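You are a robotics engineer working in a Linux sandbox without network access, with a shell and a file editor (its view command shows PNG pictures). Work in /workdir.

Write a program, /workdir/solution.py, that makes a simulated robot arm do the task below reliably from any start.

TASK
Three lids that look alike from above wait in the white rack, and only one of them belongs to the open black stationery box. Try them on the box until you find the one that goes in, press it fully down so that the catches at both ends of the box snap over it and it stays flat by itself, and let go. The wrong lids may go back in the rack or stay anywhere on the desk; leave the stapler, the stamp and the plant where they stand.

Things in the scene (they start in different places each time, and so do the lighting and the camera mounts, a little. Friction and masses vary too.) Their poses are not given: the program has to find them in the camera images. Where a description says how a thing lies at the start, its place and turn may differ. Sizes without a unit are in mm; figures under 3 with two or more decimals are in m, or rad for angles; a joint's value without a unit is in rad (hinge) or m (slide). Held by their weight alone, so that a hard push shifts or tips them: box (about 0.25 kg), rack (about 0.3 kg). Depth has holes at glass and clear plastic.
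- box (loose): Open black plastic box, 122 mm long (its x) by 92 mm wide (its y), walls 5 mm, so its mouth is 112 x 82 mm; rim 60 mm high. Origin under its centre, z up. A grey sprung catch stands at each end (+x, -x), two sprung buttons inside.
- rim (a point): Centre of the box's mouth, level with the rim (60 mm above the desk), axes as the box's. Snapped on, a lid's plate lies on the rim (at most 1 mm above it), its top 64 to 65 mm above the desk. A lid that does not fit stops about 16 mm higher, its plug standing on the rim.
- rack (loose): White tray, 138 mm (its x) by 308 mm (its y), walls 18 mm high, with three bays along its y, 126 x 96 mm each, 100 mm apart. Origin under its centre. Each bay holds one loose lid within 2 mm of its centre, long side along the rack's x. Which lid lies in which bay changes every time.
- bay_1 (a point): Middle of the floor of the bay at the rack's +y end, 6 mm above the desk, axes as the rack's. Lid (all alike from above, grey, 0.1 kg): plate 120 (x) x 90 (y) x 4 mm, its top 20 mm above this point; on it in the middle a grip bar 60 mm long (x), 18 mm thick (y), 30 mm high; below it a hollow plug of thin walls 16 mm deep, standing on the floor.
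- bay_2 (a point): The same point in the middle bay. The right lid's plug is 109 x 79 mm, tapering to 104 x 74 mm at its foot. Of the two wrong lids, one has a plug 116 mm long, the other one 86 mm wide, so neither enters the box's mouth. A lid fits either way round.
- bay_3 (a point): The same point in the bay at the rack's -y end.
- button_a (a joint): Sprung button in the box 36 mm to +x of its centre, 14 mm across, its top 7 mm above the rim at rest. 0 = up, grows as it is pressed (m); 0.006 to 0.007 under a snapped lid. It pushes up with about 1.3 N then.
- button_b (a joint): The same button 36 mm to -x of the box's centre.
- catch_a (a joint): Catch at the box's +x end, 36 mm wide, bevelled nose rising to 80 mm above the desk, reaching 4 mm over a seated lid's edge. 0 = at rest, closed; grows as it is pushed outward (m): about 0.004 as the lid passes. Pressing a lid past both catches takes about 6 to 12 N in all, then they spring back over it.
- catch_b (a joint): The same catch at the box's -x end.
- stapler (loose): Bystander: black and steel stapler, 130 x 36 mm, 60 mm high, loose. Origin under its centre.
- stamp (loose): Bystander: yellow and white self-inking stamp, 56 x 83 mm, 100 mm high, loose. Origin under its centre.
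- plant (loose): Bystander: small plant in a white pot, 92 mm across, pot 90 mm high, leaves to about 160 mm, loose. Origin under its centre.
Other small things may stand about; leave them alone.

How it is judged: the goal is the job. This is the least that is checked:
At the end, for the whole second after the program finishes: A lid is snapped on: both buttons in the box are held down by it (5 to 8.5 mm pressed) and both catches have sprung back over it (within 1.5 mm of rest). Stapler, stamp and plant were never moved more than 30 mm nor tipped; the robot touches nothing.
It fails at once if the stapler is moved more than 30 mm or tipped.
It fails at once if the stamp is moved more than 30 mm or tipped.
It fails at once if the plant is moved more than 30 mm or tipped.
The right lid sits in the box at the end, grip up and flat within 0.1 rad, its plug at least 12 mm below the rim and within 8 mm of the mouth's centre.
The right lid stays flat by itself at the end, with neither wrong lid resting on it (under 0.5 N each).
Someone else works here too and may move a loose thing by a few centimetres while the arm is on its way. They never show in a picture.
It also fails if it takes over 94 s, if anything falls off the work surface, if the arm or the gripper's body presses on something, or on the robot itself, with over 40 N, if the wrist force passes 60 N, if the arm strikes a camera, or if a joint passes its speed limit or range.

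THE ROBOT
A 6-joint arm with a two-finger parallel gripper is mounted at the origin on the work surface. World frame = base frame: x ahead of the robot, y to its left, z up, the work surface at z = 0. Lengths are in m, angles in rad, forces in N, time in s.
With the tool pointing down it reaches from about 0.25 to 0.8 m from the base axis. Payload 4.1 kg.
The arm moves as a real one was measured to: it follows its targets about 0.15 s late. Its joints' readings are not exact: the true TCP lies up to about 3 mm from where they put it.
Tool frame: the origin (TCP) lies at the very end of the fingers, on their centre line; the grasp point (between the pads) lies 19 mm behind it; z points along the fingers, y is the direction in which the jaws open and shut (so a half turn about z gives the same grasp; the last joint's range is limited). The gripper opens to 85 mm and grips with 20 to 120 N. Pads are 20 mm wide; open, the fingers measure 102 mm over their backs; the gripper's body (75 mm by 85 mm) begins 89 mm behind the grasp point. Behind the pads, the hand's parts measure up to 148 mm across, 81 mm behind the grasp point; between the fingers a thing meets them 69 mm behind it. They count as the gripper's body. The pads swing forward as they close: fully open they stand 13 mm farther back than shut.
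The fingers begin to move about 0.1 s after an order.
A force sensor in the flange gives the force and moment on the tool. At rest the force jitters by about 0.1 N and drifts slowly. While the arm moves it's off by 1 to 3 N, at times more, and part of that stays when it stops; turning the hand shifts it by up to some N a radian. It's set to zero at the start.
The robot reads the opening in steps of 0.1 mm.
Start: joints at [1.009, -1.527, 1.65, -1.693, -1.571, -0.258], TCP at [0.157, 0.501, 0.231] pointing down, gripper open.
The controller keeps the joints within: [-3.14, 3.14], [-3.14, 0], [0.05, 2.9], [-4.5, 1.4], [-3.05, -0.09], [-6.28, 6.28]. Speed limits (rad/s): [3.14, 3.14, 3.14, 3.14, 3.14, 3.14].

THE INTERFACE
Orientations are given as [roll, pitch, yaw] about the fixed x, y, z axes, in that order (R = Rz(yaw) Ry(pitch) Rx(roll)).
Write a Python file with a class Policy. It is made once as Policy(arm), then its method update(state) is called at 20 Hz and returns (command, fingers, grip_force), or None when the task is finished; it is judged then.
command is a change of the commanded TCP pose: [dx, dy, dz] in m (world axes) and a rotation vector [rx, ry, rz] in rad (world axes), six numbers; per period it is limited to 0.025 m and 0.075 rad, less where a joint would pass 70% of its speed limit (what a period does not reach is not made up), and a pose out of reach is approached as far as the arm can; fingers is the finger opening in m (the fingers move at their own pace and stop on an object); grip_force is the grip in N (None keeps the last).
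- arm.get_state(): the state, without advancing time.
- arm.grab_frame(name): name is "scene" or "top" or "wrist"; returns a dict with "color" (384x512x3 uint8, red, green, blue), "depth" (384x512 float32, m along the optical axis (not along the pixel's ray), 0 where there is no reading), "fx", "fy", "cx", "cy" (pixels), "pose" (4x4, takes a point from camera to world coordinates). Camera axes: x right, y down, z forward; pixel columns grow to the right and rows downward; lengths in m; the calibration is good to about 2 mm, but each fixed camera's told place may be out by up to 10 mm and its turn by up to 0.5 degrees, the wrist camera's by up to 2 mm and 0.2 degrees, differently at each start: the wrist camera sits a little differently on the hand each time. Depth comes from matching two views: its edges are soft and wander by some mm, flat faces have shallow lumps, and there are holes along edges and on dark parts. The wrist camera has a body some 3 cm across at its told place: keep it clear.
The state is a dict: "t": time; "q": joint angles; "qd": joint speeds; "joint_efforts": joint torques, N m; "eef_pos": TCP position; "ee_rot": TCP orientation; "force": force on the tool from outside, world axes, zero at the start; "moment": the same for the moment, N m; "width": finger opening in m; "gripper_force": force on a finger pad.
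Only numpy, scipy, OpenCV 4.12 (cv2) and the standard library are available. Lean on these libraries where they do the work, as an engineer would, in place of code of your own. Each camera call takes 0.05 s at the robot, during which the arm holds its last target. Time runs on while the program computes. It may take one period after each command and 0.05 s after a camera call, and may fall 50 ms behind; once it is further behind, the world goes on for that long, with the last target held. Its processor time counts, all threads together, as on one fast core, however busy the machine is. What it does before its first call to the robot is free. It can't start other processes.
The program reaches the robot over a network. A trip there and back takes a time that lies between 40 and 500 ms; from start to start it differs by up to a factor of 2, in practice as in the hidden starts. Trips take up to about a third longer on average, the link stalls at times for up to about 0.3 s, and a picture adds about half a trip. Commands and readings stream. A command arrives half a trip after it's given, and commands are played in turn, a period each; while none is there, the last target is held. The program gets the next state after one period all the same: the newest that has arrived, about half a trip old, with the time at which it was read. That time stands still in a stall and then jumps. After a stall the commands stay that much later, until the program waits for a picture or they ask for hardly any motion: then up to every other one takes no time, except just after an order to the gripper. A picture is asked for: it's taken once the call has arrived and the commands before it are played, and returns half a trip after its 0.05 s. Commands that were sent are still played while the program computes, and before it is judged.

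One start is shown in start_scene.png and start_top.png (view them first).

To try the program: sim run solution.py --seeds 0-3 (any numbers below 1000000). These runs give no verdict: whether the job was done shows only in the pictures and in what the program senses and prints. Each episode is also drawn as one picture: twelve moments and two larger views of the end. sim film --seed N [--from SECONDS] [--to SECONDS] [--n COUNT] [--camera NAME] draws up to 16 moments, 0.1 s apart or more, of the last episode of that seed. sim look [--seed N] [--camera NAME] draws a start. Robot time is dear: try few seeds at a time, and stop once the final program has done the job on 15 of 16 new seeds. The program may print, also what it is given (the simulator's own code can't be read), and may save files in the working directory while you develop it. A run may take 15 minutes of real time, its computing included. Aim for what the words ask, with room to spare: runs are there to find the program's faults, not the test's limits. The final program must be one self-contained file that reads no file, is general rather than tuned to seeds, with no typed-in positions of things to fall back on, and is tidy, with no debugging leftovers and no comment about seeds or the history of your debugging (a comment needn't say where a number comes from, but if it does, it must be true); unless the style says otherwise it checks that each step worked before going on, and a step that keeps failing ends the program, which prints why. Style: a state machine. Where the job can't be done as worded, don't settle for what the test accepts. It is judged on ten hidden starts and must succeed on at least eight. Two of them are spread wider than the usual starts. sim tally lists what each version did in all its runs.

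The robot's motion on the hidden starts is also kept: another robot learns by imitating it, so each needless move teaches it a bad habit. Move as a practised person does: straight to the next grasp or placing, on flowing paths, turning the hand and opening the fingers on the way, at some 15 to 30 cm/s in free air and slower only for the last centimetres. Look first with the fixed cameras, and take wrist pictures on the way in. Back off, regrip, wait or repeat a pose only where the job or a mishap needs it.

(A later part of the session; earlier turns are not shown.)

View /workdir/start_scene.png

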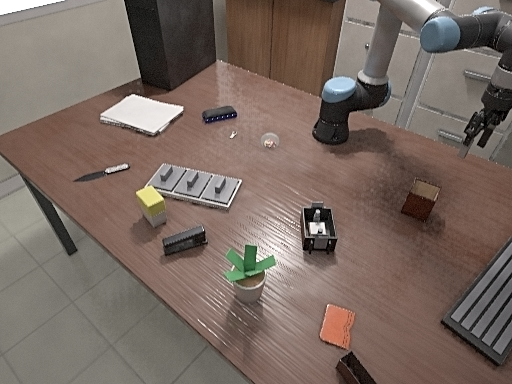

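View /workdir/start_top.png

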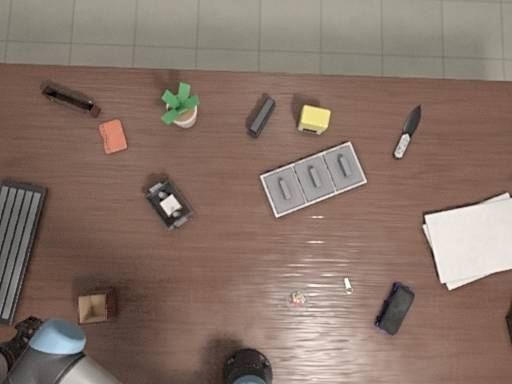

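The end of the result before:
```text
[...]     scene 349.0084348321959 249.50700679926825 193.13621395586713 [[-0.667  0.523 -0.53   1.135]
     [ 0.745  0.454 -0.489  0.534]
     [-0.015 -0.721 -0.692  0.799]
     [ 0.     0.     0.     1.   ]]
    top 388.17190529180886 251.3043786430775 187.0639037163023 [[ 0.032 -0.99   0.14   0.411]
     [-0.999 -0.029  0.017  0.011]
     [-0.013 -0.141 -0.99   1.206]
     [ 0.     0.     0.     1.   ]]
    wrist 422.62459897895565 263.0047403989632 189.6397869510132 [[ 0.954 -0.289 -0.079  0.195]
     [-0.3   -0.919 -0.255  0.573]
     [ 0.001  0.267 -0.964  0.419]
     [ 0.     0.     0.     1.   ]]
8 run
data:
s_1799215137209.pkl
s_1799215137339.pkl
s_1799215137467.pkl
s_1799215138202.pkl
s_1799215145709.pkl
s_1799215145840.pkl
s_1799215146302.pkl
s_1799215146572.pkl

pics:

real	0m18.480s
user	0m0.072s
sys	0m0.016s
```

```bash
cd /workdir; cat > viz.py <<'E'
import numpy as np, pickle, glob, cv2
def cloud(f):
    d=f["depth"]; v,u=np.mgrid[:d.shape[0],:d.shape[1]]
    p=np.stack([(u-f["cx"])/f["fx"]*d,(v-f["cy"])/f["fy"]*d,d],-1)
    return p@f["pose"][:3,:3].T+f["pose"][:3,3]
def hz(f,lo=-0.01,hi=0.09):
    z=cloud(f)[...,2]
    im=cv2.applyColorMap(np.clip((z-lo)/(hi-lo)*255,0,255).astype(np.uint8),cv2.COLORMAP_TURBO); im[f["depth"]==0]=0
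    return im
if __name__=="__main__":
    D=[pickle.load(open(p,"rb")) for p in sorted(glob.glob("data/s_*"))]
    ims=[d["top"]["color"][...,::-1] for d in D]
    cv2.imwrite("a.png",np.vstack([np.hstack(ims[:4]),np.hstack(ims[4:8])]))
    ims=[hz(d["top"]) for d in D]
    cv2.imwrite("b.png",np.vstack([np.hstack(ims[:4]),np.hstack(ims[4:8])]))
E
python3 viz.py; ls -R pics
```

View /workdir/a.png

View /workdir/b.png

```text
pics:
```

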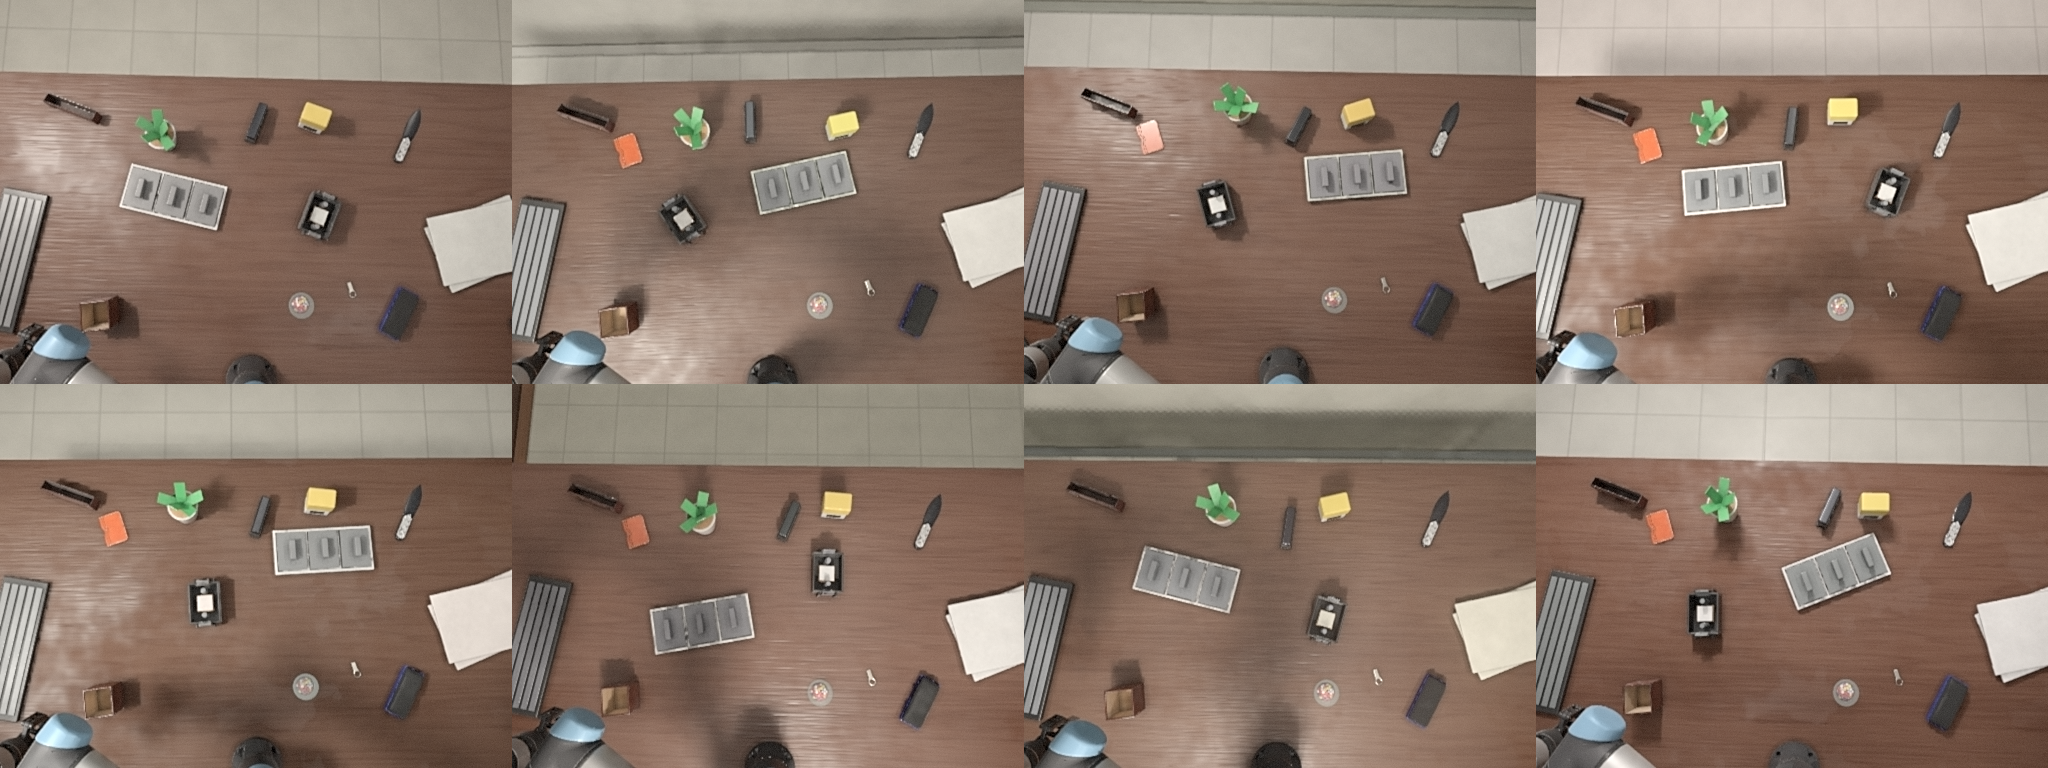

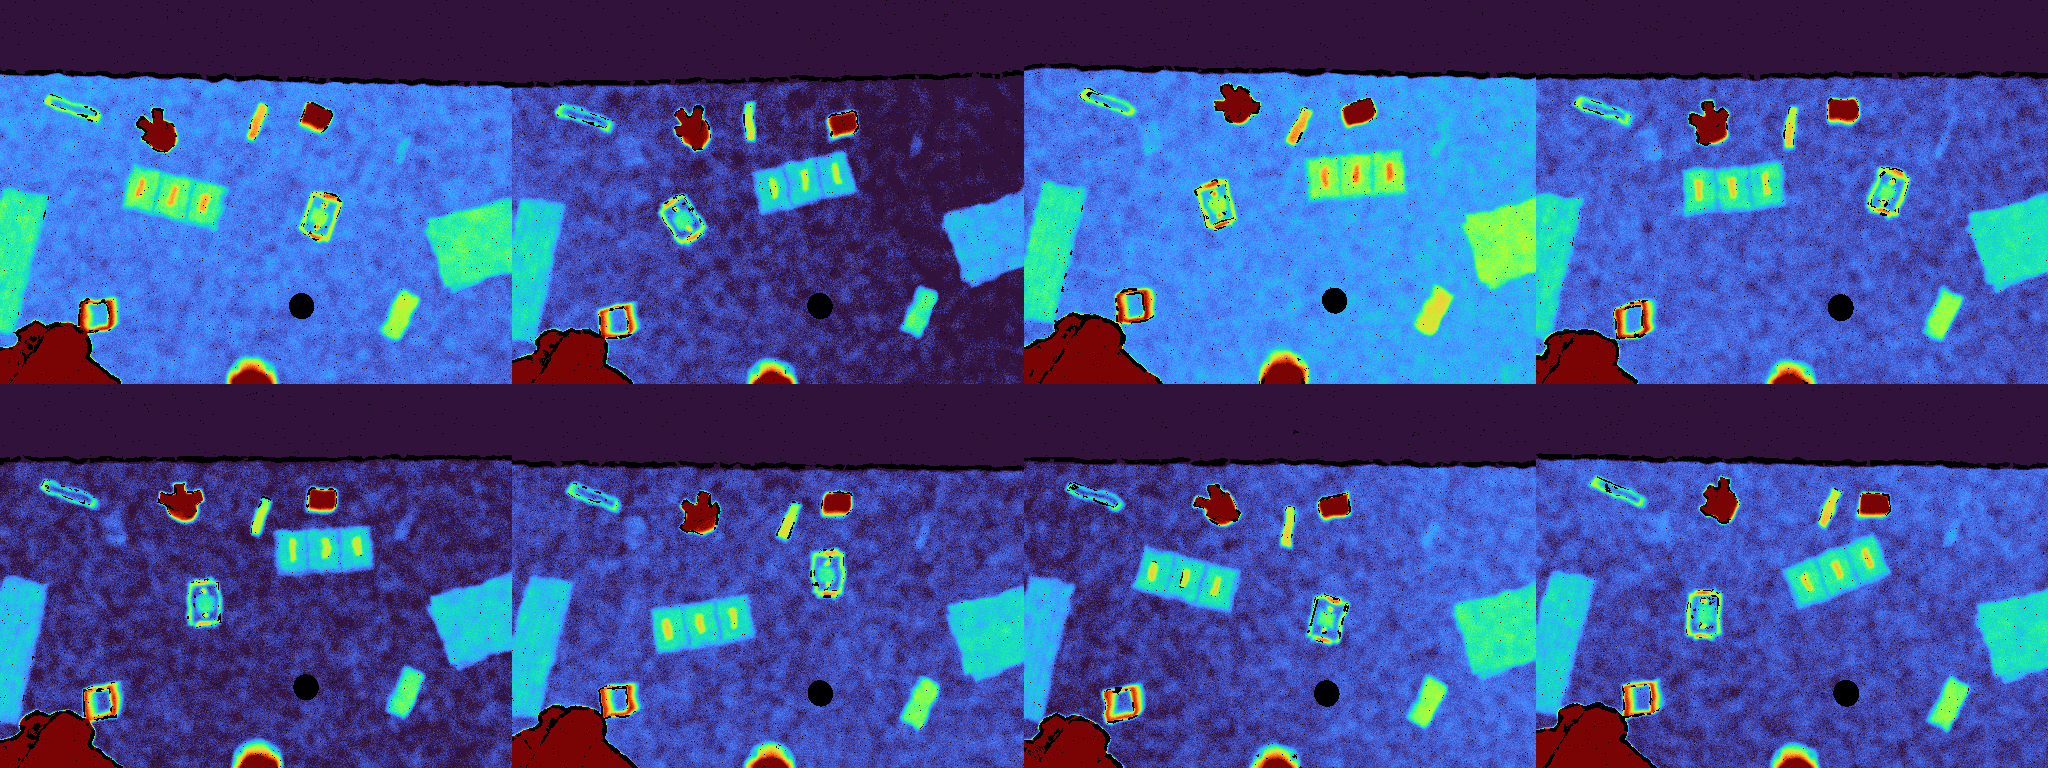

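```bash
cd /workdir; cat > z.py <<'E'
from viz import *
D=[pickle.load(open(p,"rb")) for p in sorted(glob.glob("data/s_*"))]
a=cv2.resize(D[0]["top"]["color"][150:260,110:360,::-1],None,fx=4,fy=4,interpolation=cv2.INTER_CUBIC)
b=cv2.resize(D[0]["scene"]["color"][140:280,130:380,::-1],None,fx=4,fy=4,interpolation=cv2.INTER_CUBIC)
c=np.hstack([D[0]["wrist"]["color"][...,::-1],hz(D[0]["wrist"],0,0.4)])[:,:1000]
cv2.imwrite("a.png",np.vstack([a,b,c]))
from scipy.spatial.transform import Rotation as R
st=D[0]["st"];T=np.eye(4);T[:3,:3]=R.from_euler("xyz",st["ee_rot"]).as_matrix();T[:3,3]=st["eef_pos"]
print(np.round(np.linalg.inv(T)@D[0]["wrist"]["pose"],4))
E
python3 z.py
cat > coarse.py <<'E'
import numpy as np, cv2
def cloud(f):
    d=f["depth"]; v,u=np.mgrid[:d.shape[0],:d.shape[1]]
    p=np.stack([(u-f["cx"])/f["fx"]*d,(v-f["cy"])/f["fy"]*d,d],-1)
    return p@f["pose"][:3,:3].T+f["pose"][:3,3]
def coarse(f):
    P=cloud(f); ok=(f["depth"]>0)
    q=P[::4,::4][ok[::4,::4]]; m=abs(q[:,2])<0.025
    A=np.c_[q[:,:2],np.ones(len(q))]
    for t in (.01,.006,.004):
        c=np.linalg.lstsq(A[m],q[m,2],rcond=None)[0]; m=abs(q[:,2]-A@c)<t
    h=P[...,2]-P[...,:2]@c[:2]-c[2]
    m=(ok&(h>0.012)).astype(np.uint8)
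    n,L=cv2.connectedComponents(cv2.morphologyEx(m,cv2.MORPH_CLOSE,np.ones((3,3))))
    out={}
    for i in range(1,n):
        p=P[(L==i)&ok][:,:2]
        if len(p)<200: continue
        c,(a,b),an=cv2.minAreaRect(p.astype(np.float32)); an=np.radians(an)
        if a<b: a,b,an=b,a,an+np.pi/2
        w=lambda x:(x+np.pi/2)%np.pi-np.pi/2
        if abs(a-.31)<.03 and abs(b-.14)<.02: out["rack"]=np.array([*c,w(an+np.pi/2)])
        if abs(a-.145)<.02 and abs(b-.1)<.015 and c[0]>.3: out["box"]=np.array([*c,w(an)])
    return out
E
python3 -c "
from coarse import *;import pickle,glob
for p in sorted(glob.glob('data/s_*')): print(coarse(pickle.load(open(p,'rb'))['top']))"
```

View /workdir/a.png

```text
[[-4.000e-04 -9.636e-01 -2.672e-01  8.050e-02]
 [ 1.000e+00 -6.000e-04  7.000e-04  1.430e-02]
 [-8.000e-04 -2.672e-01  9.636e-01 -1.876e-01]
 [ 0.000e+00  0.000e+00  0.000e+00  1.000e+00]]
{'rack': array([ 0.55713546,  0.25097662, -0.2401371 ])}
{'rack': array([ 0.59593666, -0.09872355,  0.22197053]), 'box': array([0.48195195, 0.28412759, 0.61090565])}
{'rack': array([ 0.60591108, -0.22071218,  0.11896842]), 'box': array([0.505853  , 0.21319807, 0.34451577])}
{'rack': array([0.58592713, 0.17686513, 0.07951153]), 'box': array([ 0.57077831, -0.30198136, -0.37991817])}
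{'rack': array([ 0.63648027, -0.21847038,  0.04661288]), 'box': array([0.47908381, 0.157805  , 0.0022783 ])}
{'box': array([ 0.5776757 , -0.17487098,  0.00711992]), 'rack': array([0.41751   , 0.21595237, 0.15438611])}
{'rack': array([ 0.55638903,  0.28063956, -0.24177535])}
{'rack': array([ 0.58509934, -0.12029473,  0.40940336]), 'box': array([0.44053954, 0.28505069, 0.03310223])}
```

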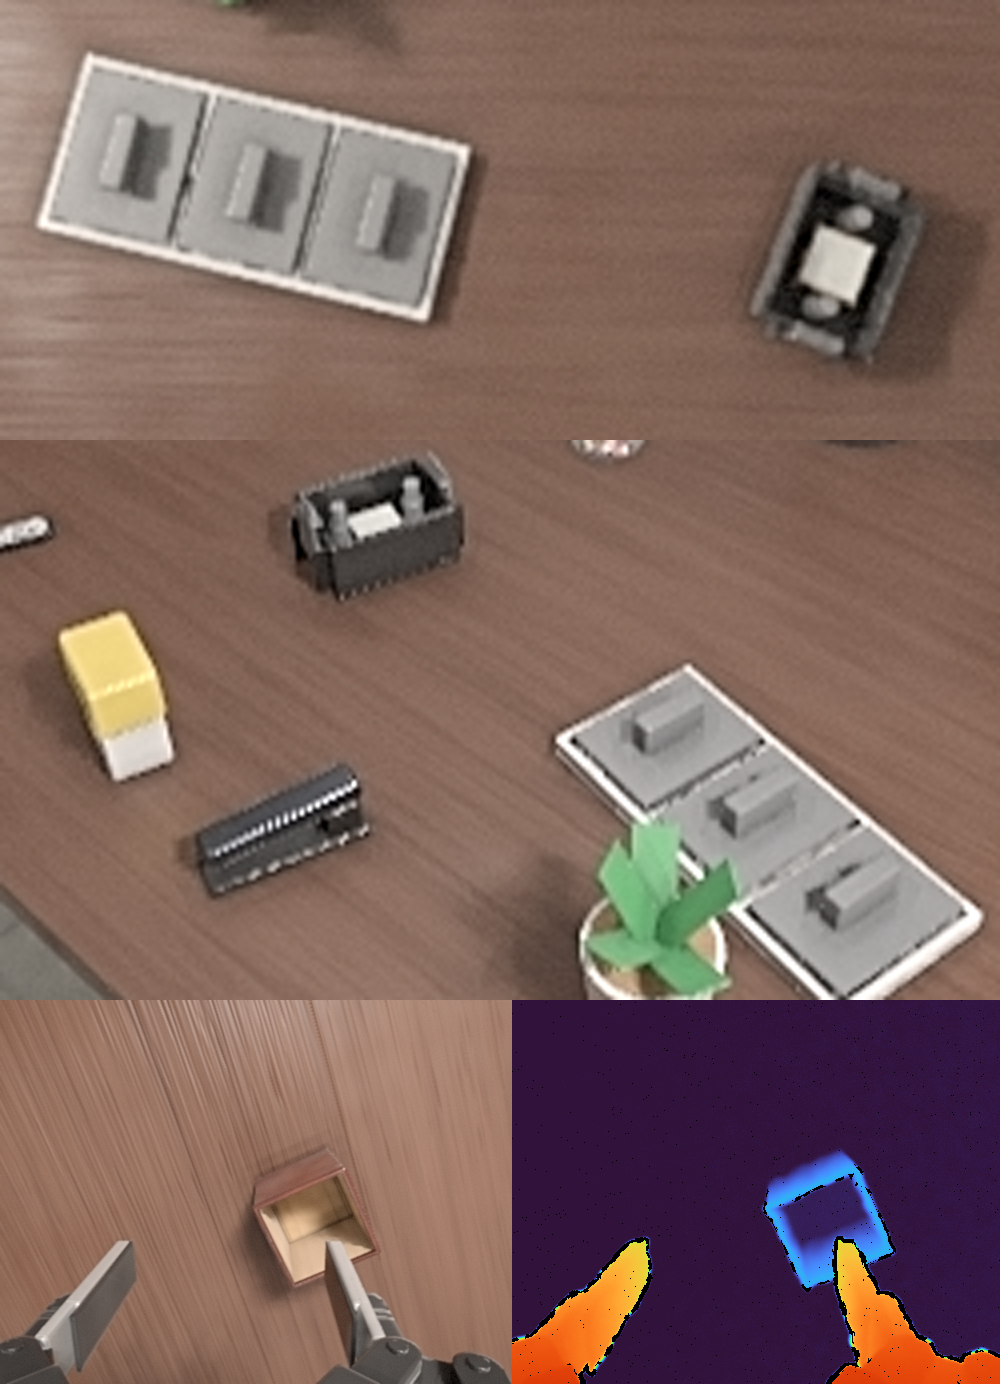

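```bash
cd /workdir; (sed 's/abs(a-.145)<.02 and abs(b-.1)<.015/abs(a-.145)<.025 and abs(b-.105)<.025/' coarse.py; cat <<'E'
import pickle,time
from scipy.spatial.transform import Rotation as Rot
class Policy:
    def __init__(s,arm):
        s.arm=arm; s.g=s.run(); s.log=[]; s.fr=[]
    def update(s,st):
        s.st=st
        if not hasattr(s,"c"): s.c=np.r_[st["eef_pos"],st["ee_rot"][2]]; s.w=0.05
        try: t=next(s.g)
        except StopIteration:
            pickle.dump((s.log,s.fr),open("data/e_%.3f.pkl"%s.o["rack"][0],"wb")); return None
        d=t-s.c; s.c=t.copy(); s.log.append((st,t.copy()))
        return [*d[:3],0,0,d[3]],s.w,60
    def go(s,t,v=.25,wait=0,pic=None):
        a=s.c.copy(); t=np.array(t); n=int(max(np.linalg.norm((t-a)[:3])/v,abs(t-a)[3]/.9,.4)*20)
        for i in range(1,n+1):
            u=i/n; yield a+(t-a)*u*u*(3-2*u)
            if pic and i==int(n*.75): s.pic(pic)
        for i in range(wait): yield t
    def pic(s,tag,n="wrist"):
        f=s.arm.grab_frame(n); f["tag"]=tag; f["st"]=s.arm.get_state(); f["c"]=s.c.copy(); f["o"]=getattr(s,"o",None); s.fr.append(f); return f
    def run(s):
        s.o=o=coarse(s.pic("top","top")); print(o)
        b,r=o["box"],o["rack"]
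        yield from s.go([b[0],b[1],.16,b[2]],wait=10,pic="box_moving"); s.pic("box_hi")
        ey=np.array([-np.sin(r[2]),np.cos(r[2])]); sg=np.sign(ey@(b-r)[:2]); l=r[:2]+sg*.1*ey
        yield from s.go([*l,.13,r[2]],wait=10,pic="lid_moving"); f=s.pic("lid_hi")
        P=cloud(f)[f["depth"]>0]; p=P[(abs(P[:,2]-.056)<.006)&(np.linalg.norm(P[:,:2]-l,axis=1)<.06)]
        l=p[:,:2].mean(0); print(l)
        yield from s.go([*l,.08,r[2]],wait=10); s.pic("lid_lo")
        yield from s.go([*l,.033,r[2]],v=.08,wait=6); s.w=0
        yield from s.go(s.c,wait=12); s.pic("held")
        for i in range(8):
            if s.st["force"][2]>18: break
            t=s.c-[0,0,.0003,0]
            for k in range(8): yield t
        yield from s.go([*l,.13,r[2]],wait=5); s.pic("lifted")
        ey=np.array([-np.sin(b[2]),np.cos(b[2])])
        yield from s.go([*(b[:2]-sg*.11*ey),.14,b[2]],wait=10); s.pic("box_side")
        yield from s.go([*b[:2],.12,b[2]],wait=10); s.pic("box_over"); s.pic("scene","scene"); s.pic("top","top")
E
) > exp.py; sim run exp.py --seeds 0-2; ls data pics
cat > z.py <<'E'
from viz import *
import sys
L,F=pickle.load(open(sorted(glob.glob("data/e_*"))[int(sys.argv[1])],"rb"))
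F=F[1:]
g=lambda ims:np.vstack([np.hstack(ims[i:i+4]) for i in range(0,12,4)])
cv2.imwrite("a.png",g([f["color"][...,::-1] for f in F])); cv2.imwrite("b.png",g([hz(f,-.01,.12) for f in F]))
E
python3 z.py 0
```

View /workdir/a.png

View /workdir/b.png

```text
seed 0: ran (16.47 s)
  peaks (forces smoothed over 0.04 s; joint_speed as a share of its limit): {'wrist_N': 22.28, 'joint_speed': 0.32}
  printed:
    {'box': array([ 0.56860268, -0.30344719, -0.39667385]), 'rack': array([0.58450377, 0.17438371, 0.08504152])}
    [0.58887942 0.07286722]
seed 1: ran (14.17 s)
  peaks (forces smoothed over 0.04 s; joint_speed as a share of its limit): {'wrist_N': 20.85, 'joint_speed': 0.25}
  printed:
    {'rack': array([ 0.59416199, -0.1001482 ,  0.21742522]), 'box': array([0.48383203, 0.28372908, 0.606233  ])}
    [ 0.57938184 -0.01112068]
seed 2: ran (15.33 s)
  peaks (forces smoothed over 0.04 s; joint_speed as a share of its limit): {'wrist_N': 19.58, 'joint_speed': 0.34}
  printed:
    {'rack': array([ 0.55487883,  0.24643642, -0.22997341]), 'box': array([ 0.50410658, -0.20842668, -0.379087  ])}
    [0.52559986 0.15160924]
seed 0 drawn, picture: /workdir/pics/film_11_0.png
seed 1 drawn, picture: /workdir/pics/film_11_1.png
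seed 2 drawn, picture: /workdir/pics/film_11_2.png
3 run
data:
e_0.555.pkl
e_0.585.pkl
e_0.594.pkl
s_1799215137209.pkl
s_1799215137339.pkl
s_1799215137467.pkl
s_1799215138202.pkl
s_1799215145709.pkl
s_1799215145840.pkl
s_1799215146302.pkl
s_1799215146572.pkl

pics:
film_11_0.png
film_11_1.png
film_11_2.png
Traceback (most recent call last):
  File "/workdir/z.py", line 6, in <module>
    cv2.imwrite("a.png",g([f["color"][...,::-1] for f in F])); cv2.imwrite("b.png",g([hz(f,-.01,.12) for f in F]))
                        ~^^^^^^^^^^^^^^^^^^^^^^^^^^^^^^^^^^^
  File "/workdir/z.py", line 5, in <lambda>
    g=lambda ims:np.vstack([np.hstack(ims[i:i+4]) for i in range(0,12,4)])
                 ~~~~~~~~~^^^^^^^^^^^^^^^^^^^^^^^^^^^^^^^^^^^^^^^^^^^^^^^^
ValueError: all the input array dimensions except for the concatenation axis must match exactly, but along dimension 1, the array at index 0 has size 2048 and the array at index 2 has size 1536
```

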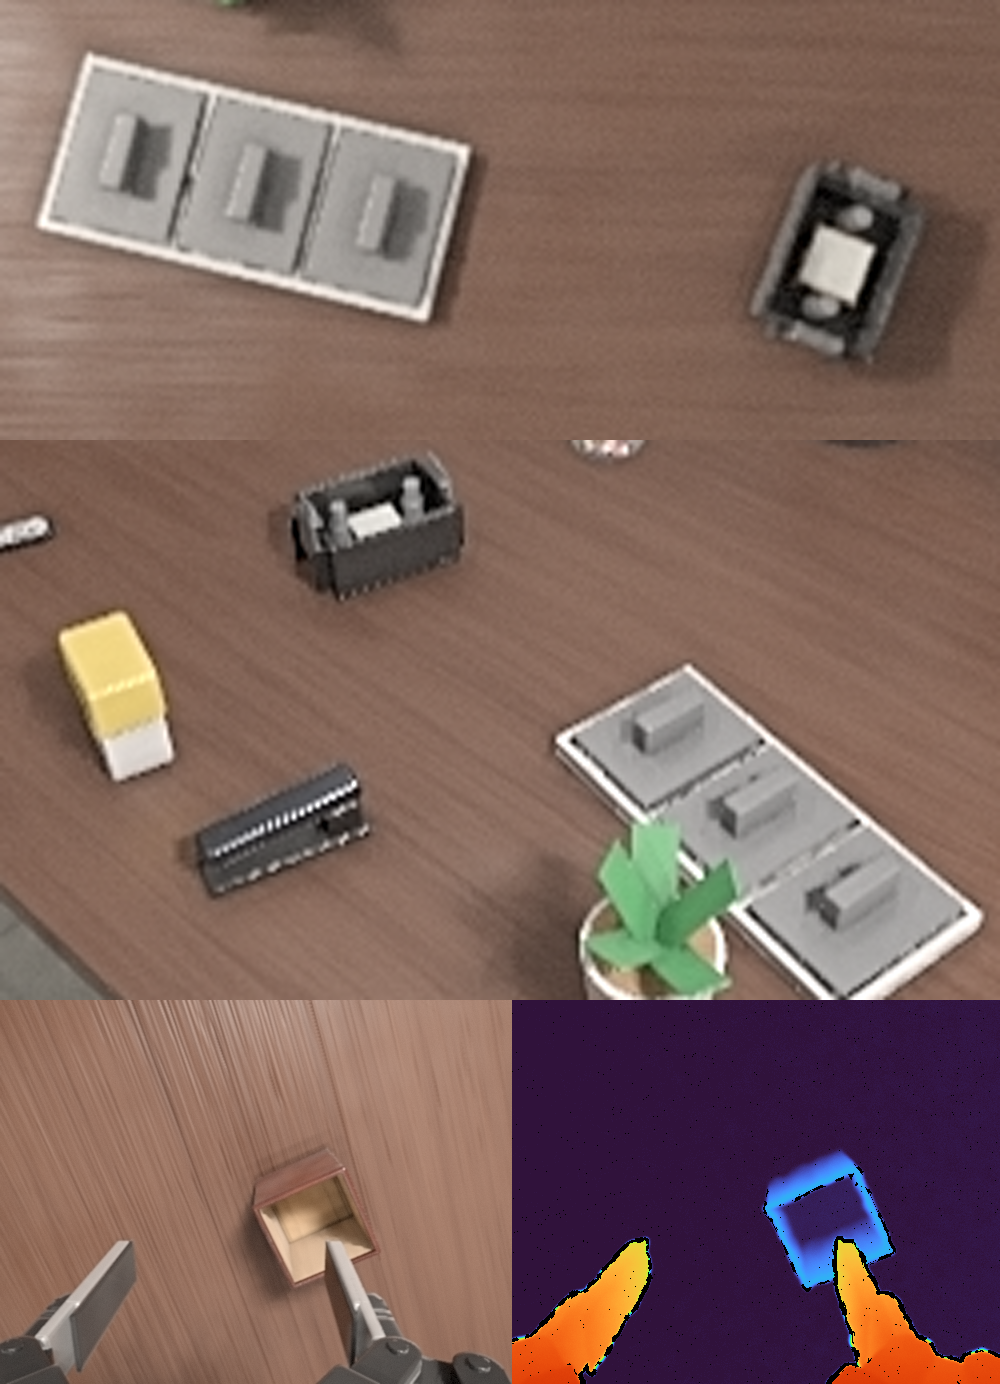

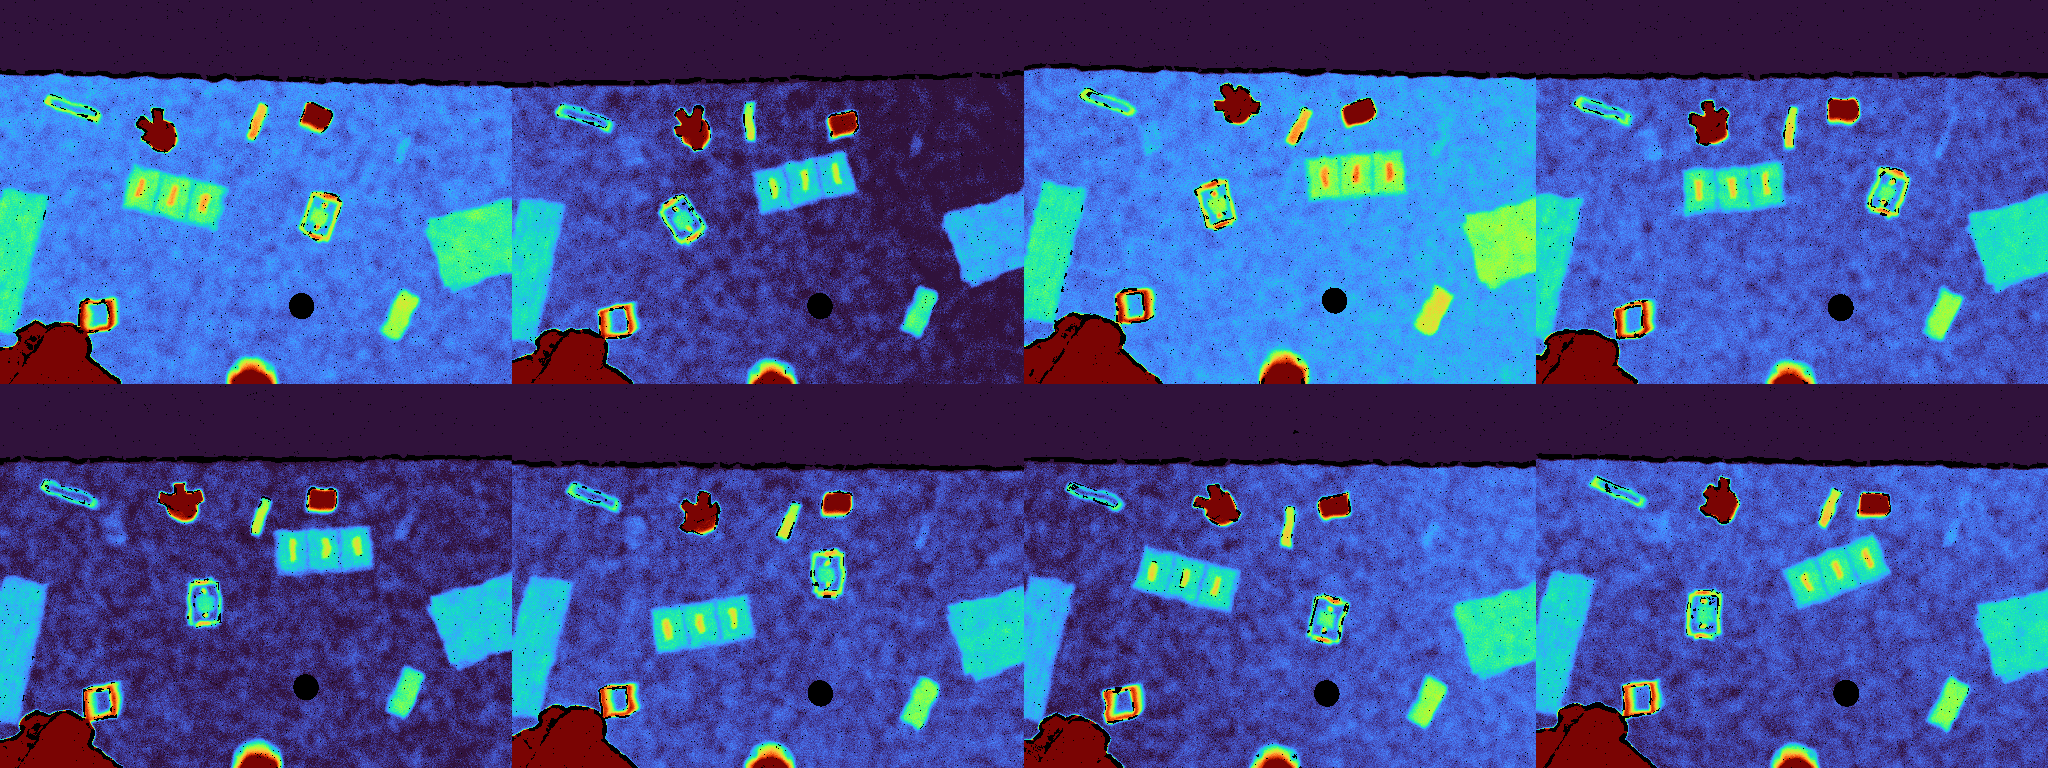

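```bash
cd /workdir; sed -i '/^F=F\[1:\]/d' z.py; python3 z.py 0
cat > y.py <<'E'
from viz import *
np.set_printoptions(precision=2,suppress=True,linewidth=200)
L,F=pickle.load(open(sorted(glob.glob("data/e_*"))[0],"rb"))
for st,c in L:
    if c[2]<0.05: print("%.2f"%st["t"],"%.2f"%(c[2]*1e3),(st["eef_pos"]-c[:3])*1e3,st["force"],st["moment"],"%.1f %.0f"%(st["width"]*1e3,st["gripper_force"]))
for f in F: print(f["tag"],f["st"]["t"],(f["st"]["eef_pos"]-f["c"][:3])*1e3,f["st"]["ee_rot"]*1e3,f["c"][3]*1e3)
E
python3 y.py
```

View /workdir/a.png

View /workdir/b.png

```text
7.45 47.12 [ 0.19  0.02 27.18] [-2.04 -1.2   0.9 ] [ 0.   -0.03 -0.03] 50.0 0
7.51 41.58 [ 0.23  0.03 27.71] [-1.53 -1.1   0.36] [-0.   -0.01 -0.03] 50.0 0
7.56 37.10 [ 0.22  0.02 26.99] [-1.75 -1.06  1.1 ] [-0.   -0.02 -0.03] 50.0 0
7.61 34.09 [ 0.2   0.01 24.26] [-1.52 -1.18  1.49] [ 0.   -0.01 -0.03] 50.0 0
7.66 33.00 [ 0.15  0.02 19.48] [-1.21 -1.16  0.3 ] [ 0.   -0.01 -0.02] 50.0 0
7.70 33.00 [ 0.09 -0.   14.8 ] [-1.86 -0.58 -0.24] [ 0.   -0.01 -0.02] 50.0 0
7.76 33.00 [-0.01  0.    9.02] [-2.93 -0.97 -0.42] [-0.01 -0.02 -0.03] 50.0 0
7.80 33.00 [-0.11 -0.01  5.77] [-2.42 -0.91 -0.11] [ 0.   -0.01 -0.03] 50.0 0
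7.85 33.00 [-0.11 -0.01  3.18] [-2.51 -1.27 -0.32] [-0.   -0.01 -0.03] 50.0 0
7.91 33.00 [-0.14 -0.01  1.43] [-2.31 -1.17  0.04] [-0.   -0.01 -0.03] 50.0 0
7.96 33.00 [-0.1  -0.01  0.71] [-2.07 -1.17  0.5 ] [-0.01 -0.01 -0.02] 50.0 0
8.01 33.00 [-0.06 -0.01  0.35] [-1.92 -1.03  0.64] [ 0.   -0.02 -0.02] 50.0 0
8.05 33.00 [-0.03 -0.01  0.2 ] [-1.93 -1.05  0.59] [-0.   -0.01 -0.02] 50.0 0
8.11 33.00 [-0.02 -0.    0.09] [-1.9  -0.91  0.68] [-0.   -0.01 -0.03] 50.0 0
8.16 33.00 [-0.02  0.    0.03] [-1.91 -0.76  0.56] [-0.01 -0.01 -0.02] 50.0 0
8.20 33.00 [ 0.   -0.    0.03] [-1.8  -0.9   0.72] [ 0.   -0.01 -0.03] 45.2 0
8.26 33.00 [ 0.01 -0.    0.02] [-1.99 -0.97  0.37] [-0.01 -0.01 -0.03] 36.5 0
8.31 33.00 [-0.    0.    0.01] [-1.98 -0.84  0.39] [-0.01 -0.02 -0.02] 29.1 0
8.36 33.00 [0.   0.   0.01] [-2.16 -0.94  0.42] [-0.01 -0.01 -0.03] 21.6 0
8.41 33.00 [ 0.21 -0.02  0.26] [-5.46 -0.98 14.14] [-0.09  1.18  0.03] 14.8 54
8.46 33.00 [ 0.29 -0.    0.38] [-2.27 -0.95  5.42] [-0.06  0.21  0.02] 14.5 60
8.51 33.00 [0.29 0.01 0.37] [-2.5 -1.2  5.1] [-0.08  0.2   0.01] 14.5 60
8.56 33.00 [0.3  0.   0.39] [-2.23 -1.14  5.34] [-0.06  0.2   0.01] 14.5 60
8.61 33.00 [0.29 0.01 0.38] [-2.23 -1.27  5.25] [-0.07  0.2   0.01] 14.5 60
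8.65 33.00 [0.29 0.   0.36] [-2.1  -1.03  5.23] [-0.08  0.19  0.01] 14.5 60
8.70 33.00 [0.29 0.01 0.37] [-2.23 -1.18  5.45] [-0.06  0.2   0.01] 14.5 60
8.76 33.00 [0.29 0.01 0.37] [-2.35 -0.98  5.24] [-0.07  0.2   0.01] 14.5 60
8.80 33.00 [0.29 0.   0.38] [-2.4  -1.03  5.23] [-0.07  0.2   0.01] 14.5 60
8.86 33.00 [ 0.29 -0.    0.36] [-2.27 -1.02  5.4 ] [-0.07  0.19  0.01] 14.5 60
8.90 33.00 [0.28 0.   0.36] [-2.16 -0.97  5.04] [-0.07  0.2   0.  ] 14.5 60
8.96 33.00 [ 0.3  -0.01  0.38] [-2.38 -0.92  5.44] [-0.07  0.2   0.01] 14.5 60
9.00 32.70 [0.29 0.01 0.67] [-2.15 -1.04  5.24] [-0.07  0.21  0.01] 14.5 60
9.18 32.70 [0.28 0.   0.67] [-2.25 -1.06  5.3 ] [-0.07  0.2   0.01] 14.5 60
9.24 32.70 [0.29 0.   0.67] [-2.42 -1.05  5.57] [-0.07  0.26  0.01] 14.5 60
9.28 32.70 [0.3  0.01 0.65] [-3.45 -1.39  7.83] [-0.1   0.58  0.  ] 14.5 61
9.34 32.70 [0.31 0.01 0.62] [-4.59 -1.28  9.78] [-0.13  0.87 -0.01] 14.5 61
9.38 32.70 [0.33 0.01 0.64] [-5.19 -1.6  10.41] [-0.15  0.97 -0.  ] 14.5 61
9.44 32.70 [0.31 0.02 0.63] [-5.1  -1.49 10.68] [-0.15  1.04 -0.01] 14.5 61
9.48 32.70 [0.31 0.01 0.61] [-5.46 -1.28 10.82] [-0.15  1.06 -0.01] 14.5 61
9.53 32.40 [0.32 0.   0.93] [-5.23 -1.54 11.12] [-0.16  1.07 -0.01] 14.5 61
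9.58 32.40 [0.32 0.01 0.92] [-5.1  -1.42 10.86] [-0.16  1.08 -0.  ] 14.5 61
9.62 32.40 [0.31 0.   0.93] [-5.29 -1.41 10.77] [-0.16  1.08 -0.02] 14.5 61
9.62 32.40 [0.31 0.   0.93] [-5.29 -1.41 10.77] [-0.16  1.08 -0.02] 14.5 61
9.74 32.40 [0.39 0.02 0.89] [-5.82 -1.49 13.68] [-0.17  1.3  -0.  ] 14.5 61
9.78 32.40 [0.43 0.02 0.88] [-6.26 -1.38 14.33] [-0.17  1.36 -0.  ] 14.5 61
9.84 32.40 [0.46 0.02 0.89] [-6.38 -1.65 14.68] [-0.19  1.38  0.  ] 14.5 61
9.89 32.40 [0.46 0.02 0.88] [-6.43 -1.26 14.61] [-0.19  1.4  -0.01] 14.5 61
9.93 32.10 [0.45 0.03 1.17] [-6.44 -1.5  14.69] [-0.19  1.42 -0.  ] 14.5 61
9.98 32.10 [0.46 0.02 1.17] [-6.69 -1.35 14.81] [-0.19  1.43 -0.  ] 14.5 61
10.03 32.10 [0.47 0.03 1.17] [-6.6  -1.43 15.19] [-0.19  1.42 -0.01] 14.5 61
10.08 32.10 [0.47 0.01 1.17] [-6.96 -1.49 16.2 ] [-0.2   1.59  0.01] 14.5 61
10.13 32.10 [0.48 0.02 1.14] [-8.36 -1.75 18.43] [-0.24  1.97 -0.01] 14.5 62
10.19 32.10 [0.57 0.03 1.14] [-7.51 -1.62 18.09] [-0.21  1.71 -0.  ] 14.5 62
10.24 32.10 [0.58 0.04 1.13] [-7.55 -1.54 18.68] [-0.21  1.75 -0.  ] 14.5 62
10.28 32.10 [0.61 0.03 1.14] [-7.59 -1.34 18.76] [-0.22  1.77  0.  ] 14.5 62
10.34 36.31 [ 0.62  0.04 -3.07] [-8.02 -1.68 19.08] [-0.22  1.81  0.  ] 14.5 62
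10.38 47.40 [  0.61   0.03 -14.16] [-7.91 -1.11 19.08] [-0.22  1.81 -0.  ] 14.5 62
top 0.1 [-0.   -0.   -0.01] [-3141.55     0.12  1267.01] 1266.996001419166
box_moving 2.575 [-9.05 20.13  2.25] [3141.55    0.21  -68.84] -114.49927016602524
box_hi 3.9833 [-0.    0.    0.01] [-3141.56     0.09  -379.09] -379.0869995770567
lid_moving 5.15 [ -1.22 -25.76   2.23] [-3141.43     0.1   -263.65] -253.2724120419066
lid_hi 6.125 [-0.  0. -0.] [-3141.57     0.1   -229.94] -229.97341435021212
lid_lo 7.1583 [0.01 0.01 0.01] [-3141.57     0.09  -229.96] -229.97341435021212
held 9.1333 [ 0.29 -0.    0.38] [-3141.38    -0.87  -229.92] -229.97341435021212
lifted 11.1333 [ 0.06  0.   -0.53] [-3141.54    -0.09  -229.94] -229.97341435021212
box_side 12.7583 [-0.07  0.03 -0.09] [-3141.56     0.36  -379.12] -379.0869995770567
box_over 13.7667 [-0.04  0.06 -0.08] [-3141.52     0.33  -379.09] -379.0869995770567
scene 13.8917 [-0.06  0.04 -0.1 ] [-3141.54     0.37  -379.08] -379.0869995770567
top 14.0083 [-0.05  0.04 -0.08] [-3141.51     0.32  -379.08] -379.0869995770567
```

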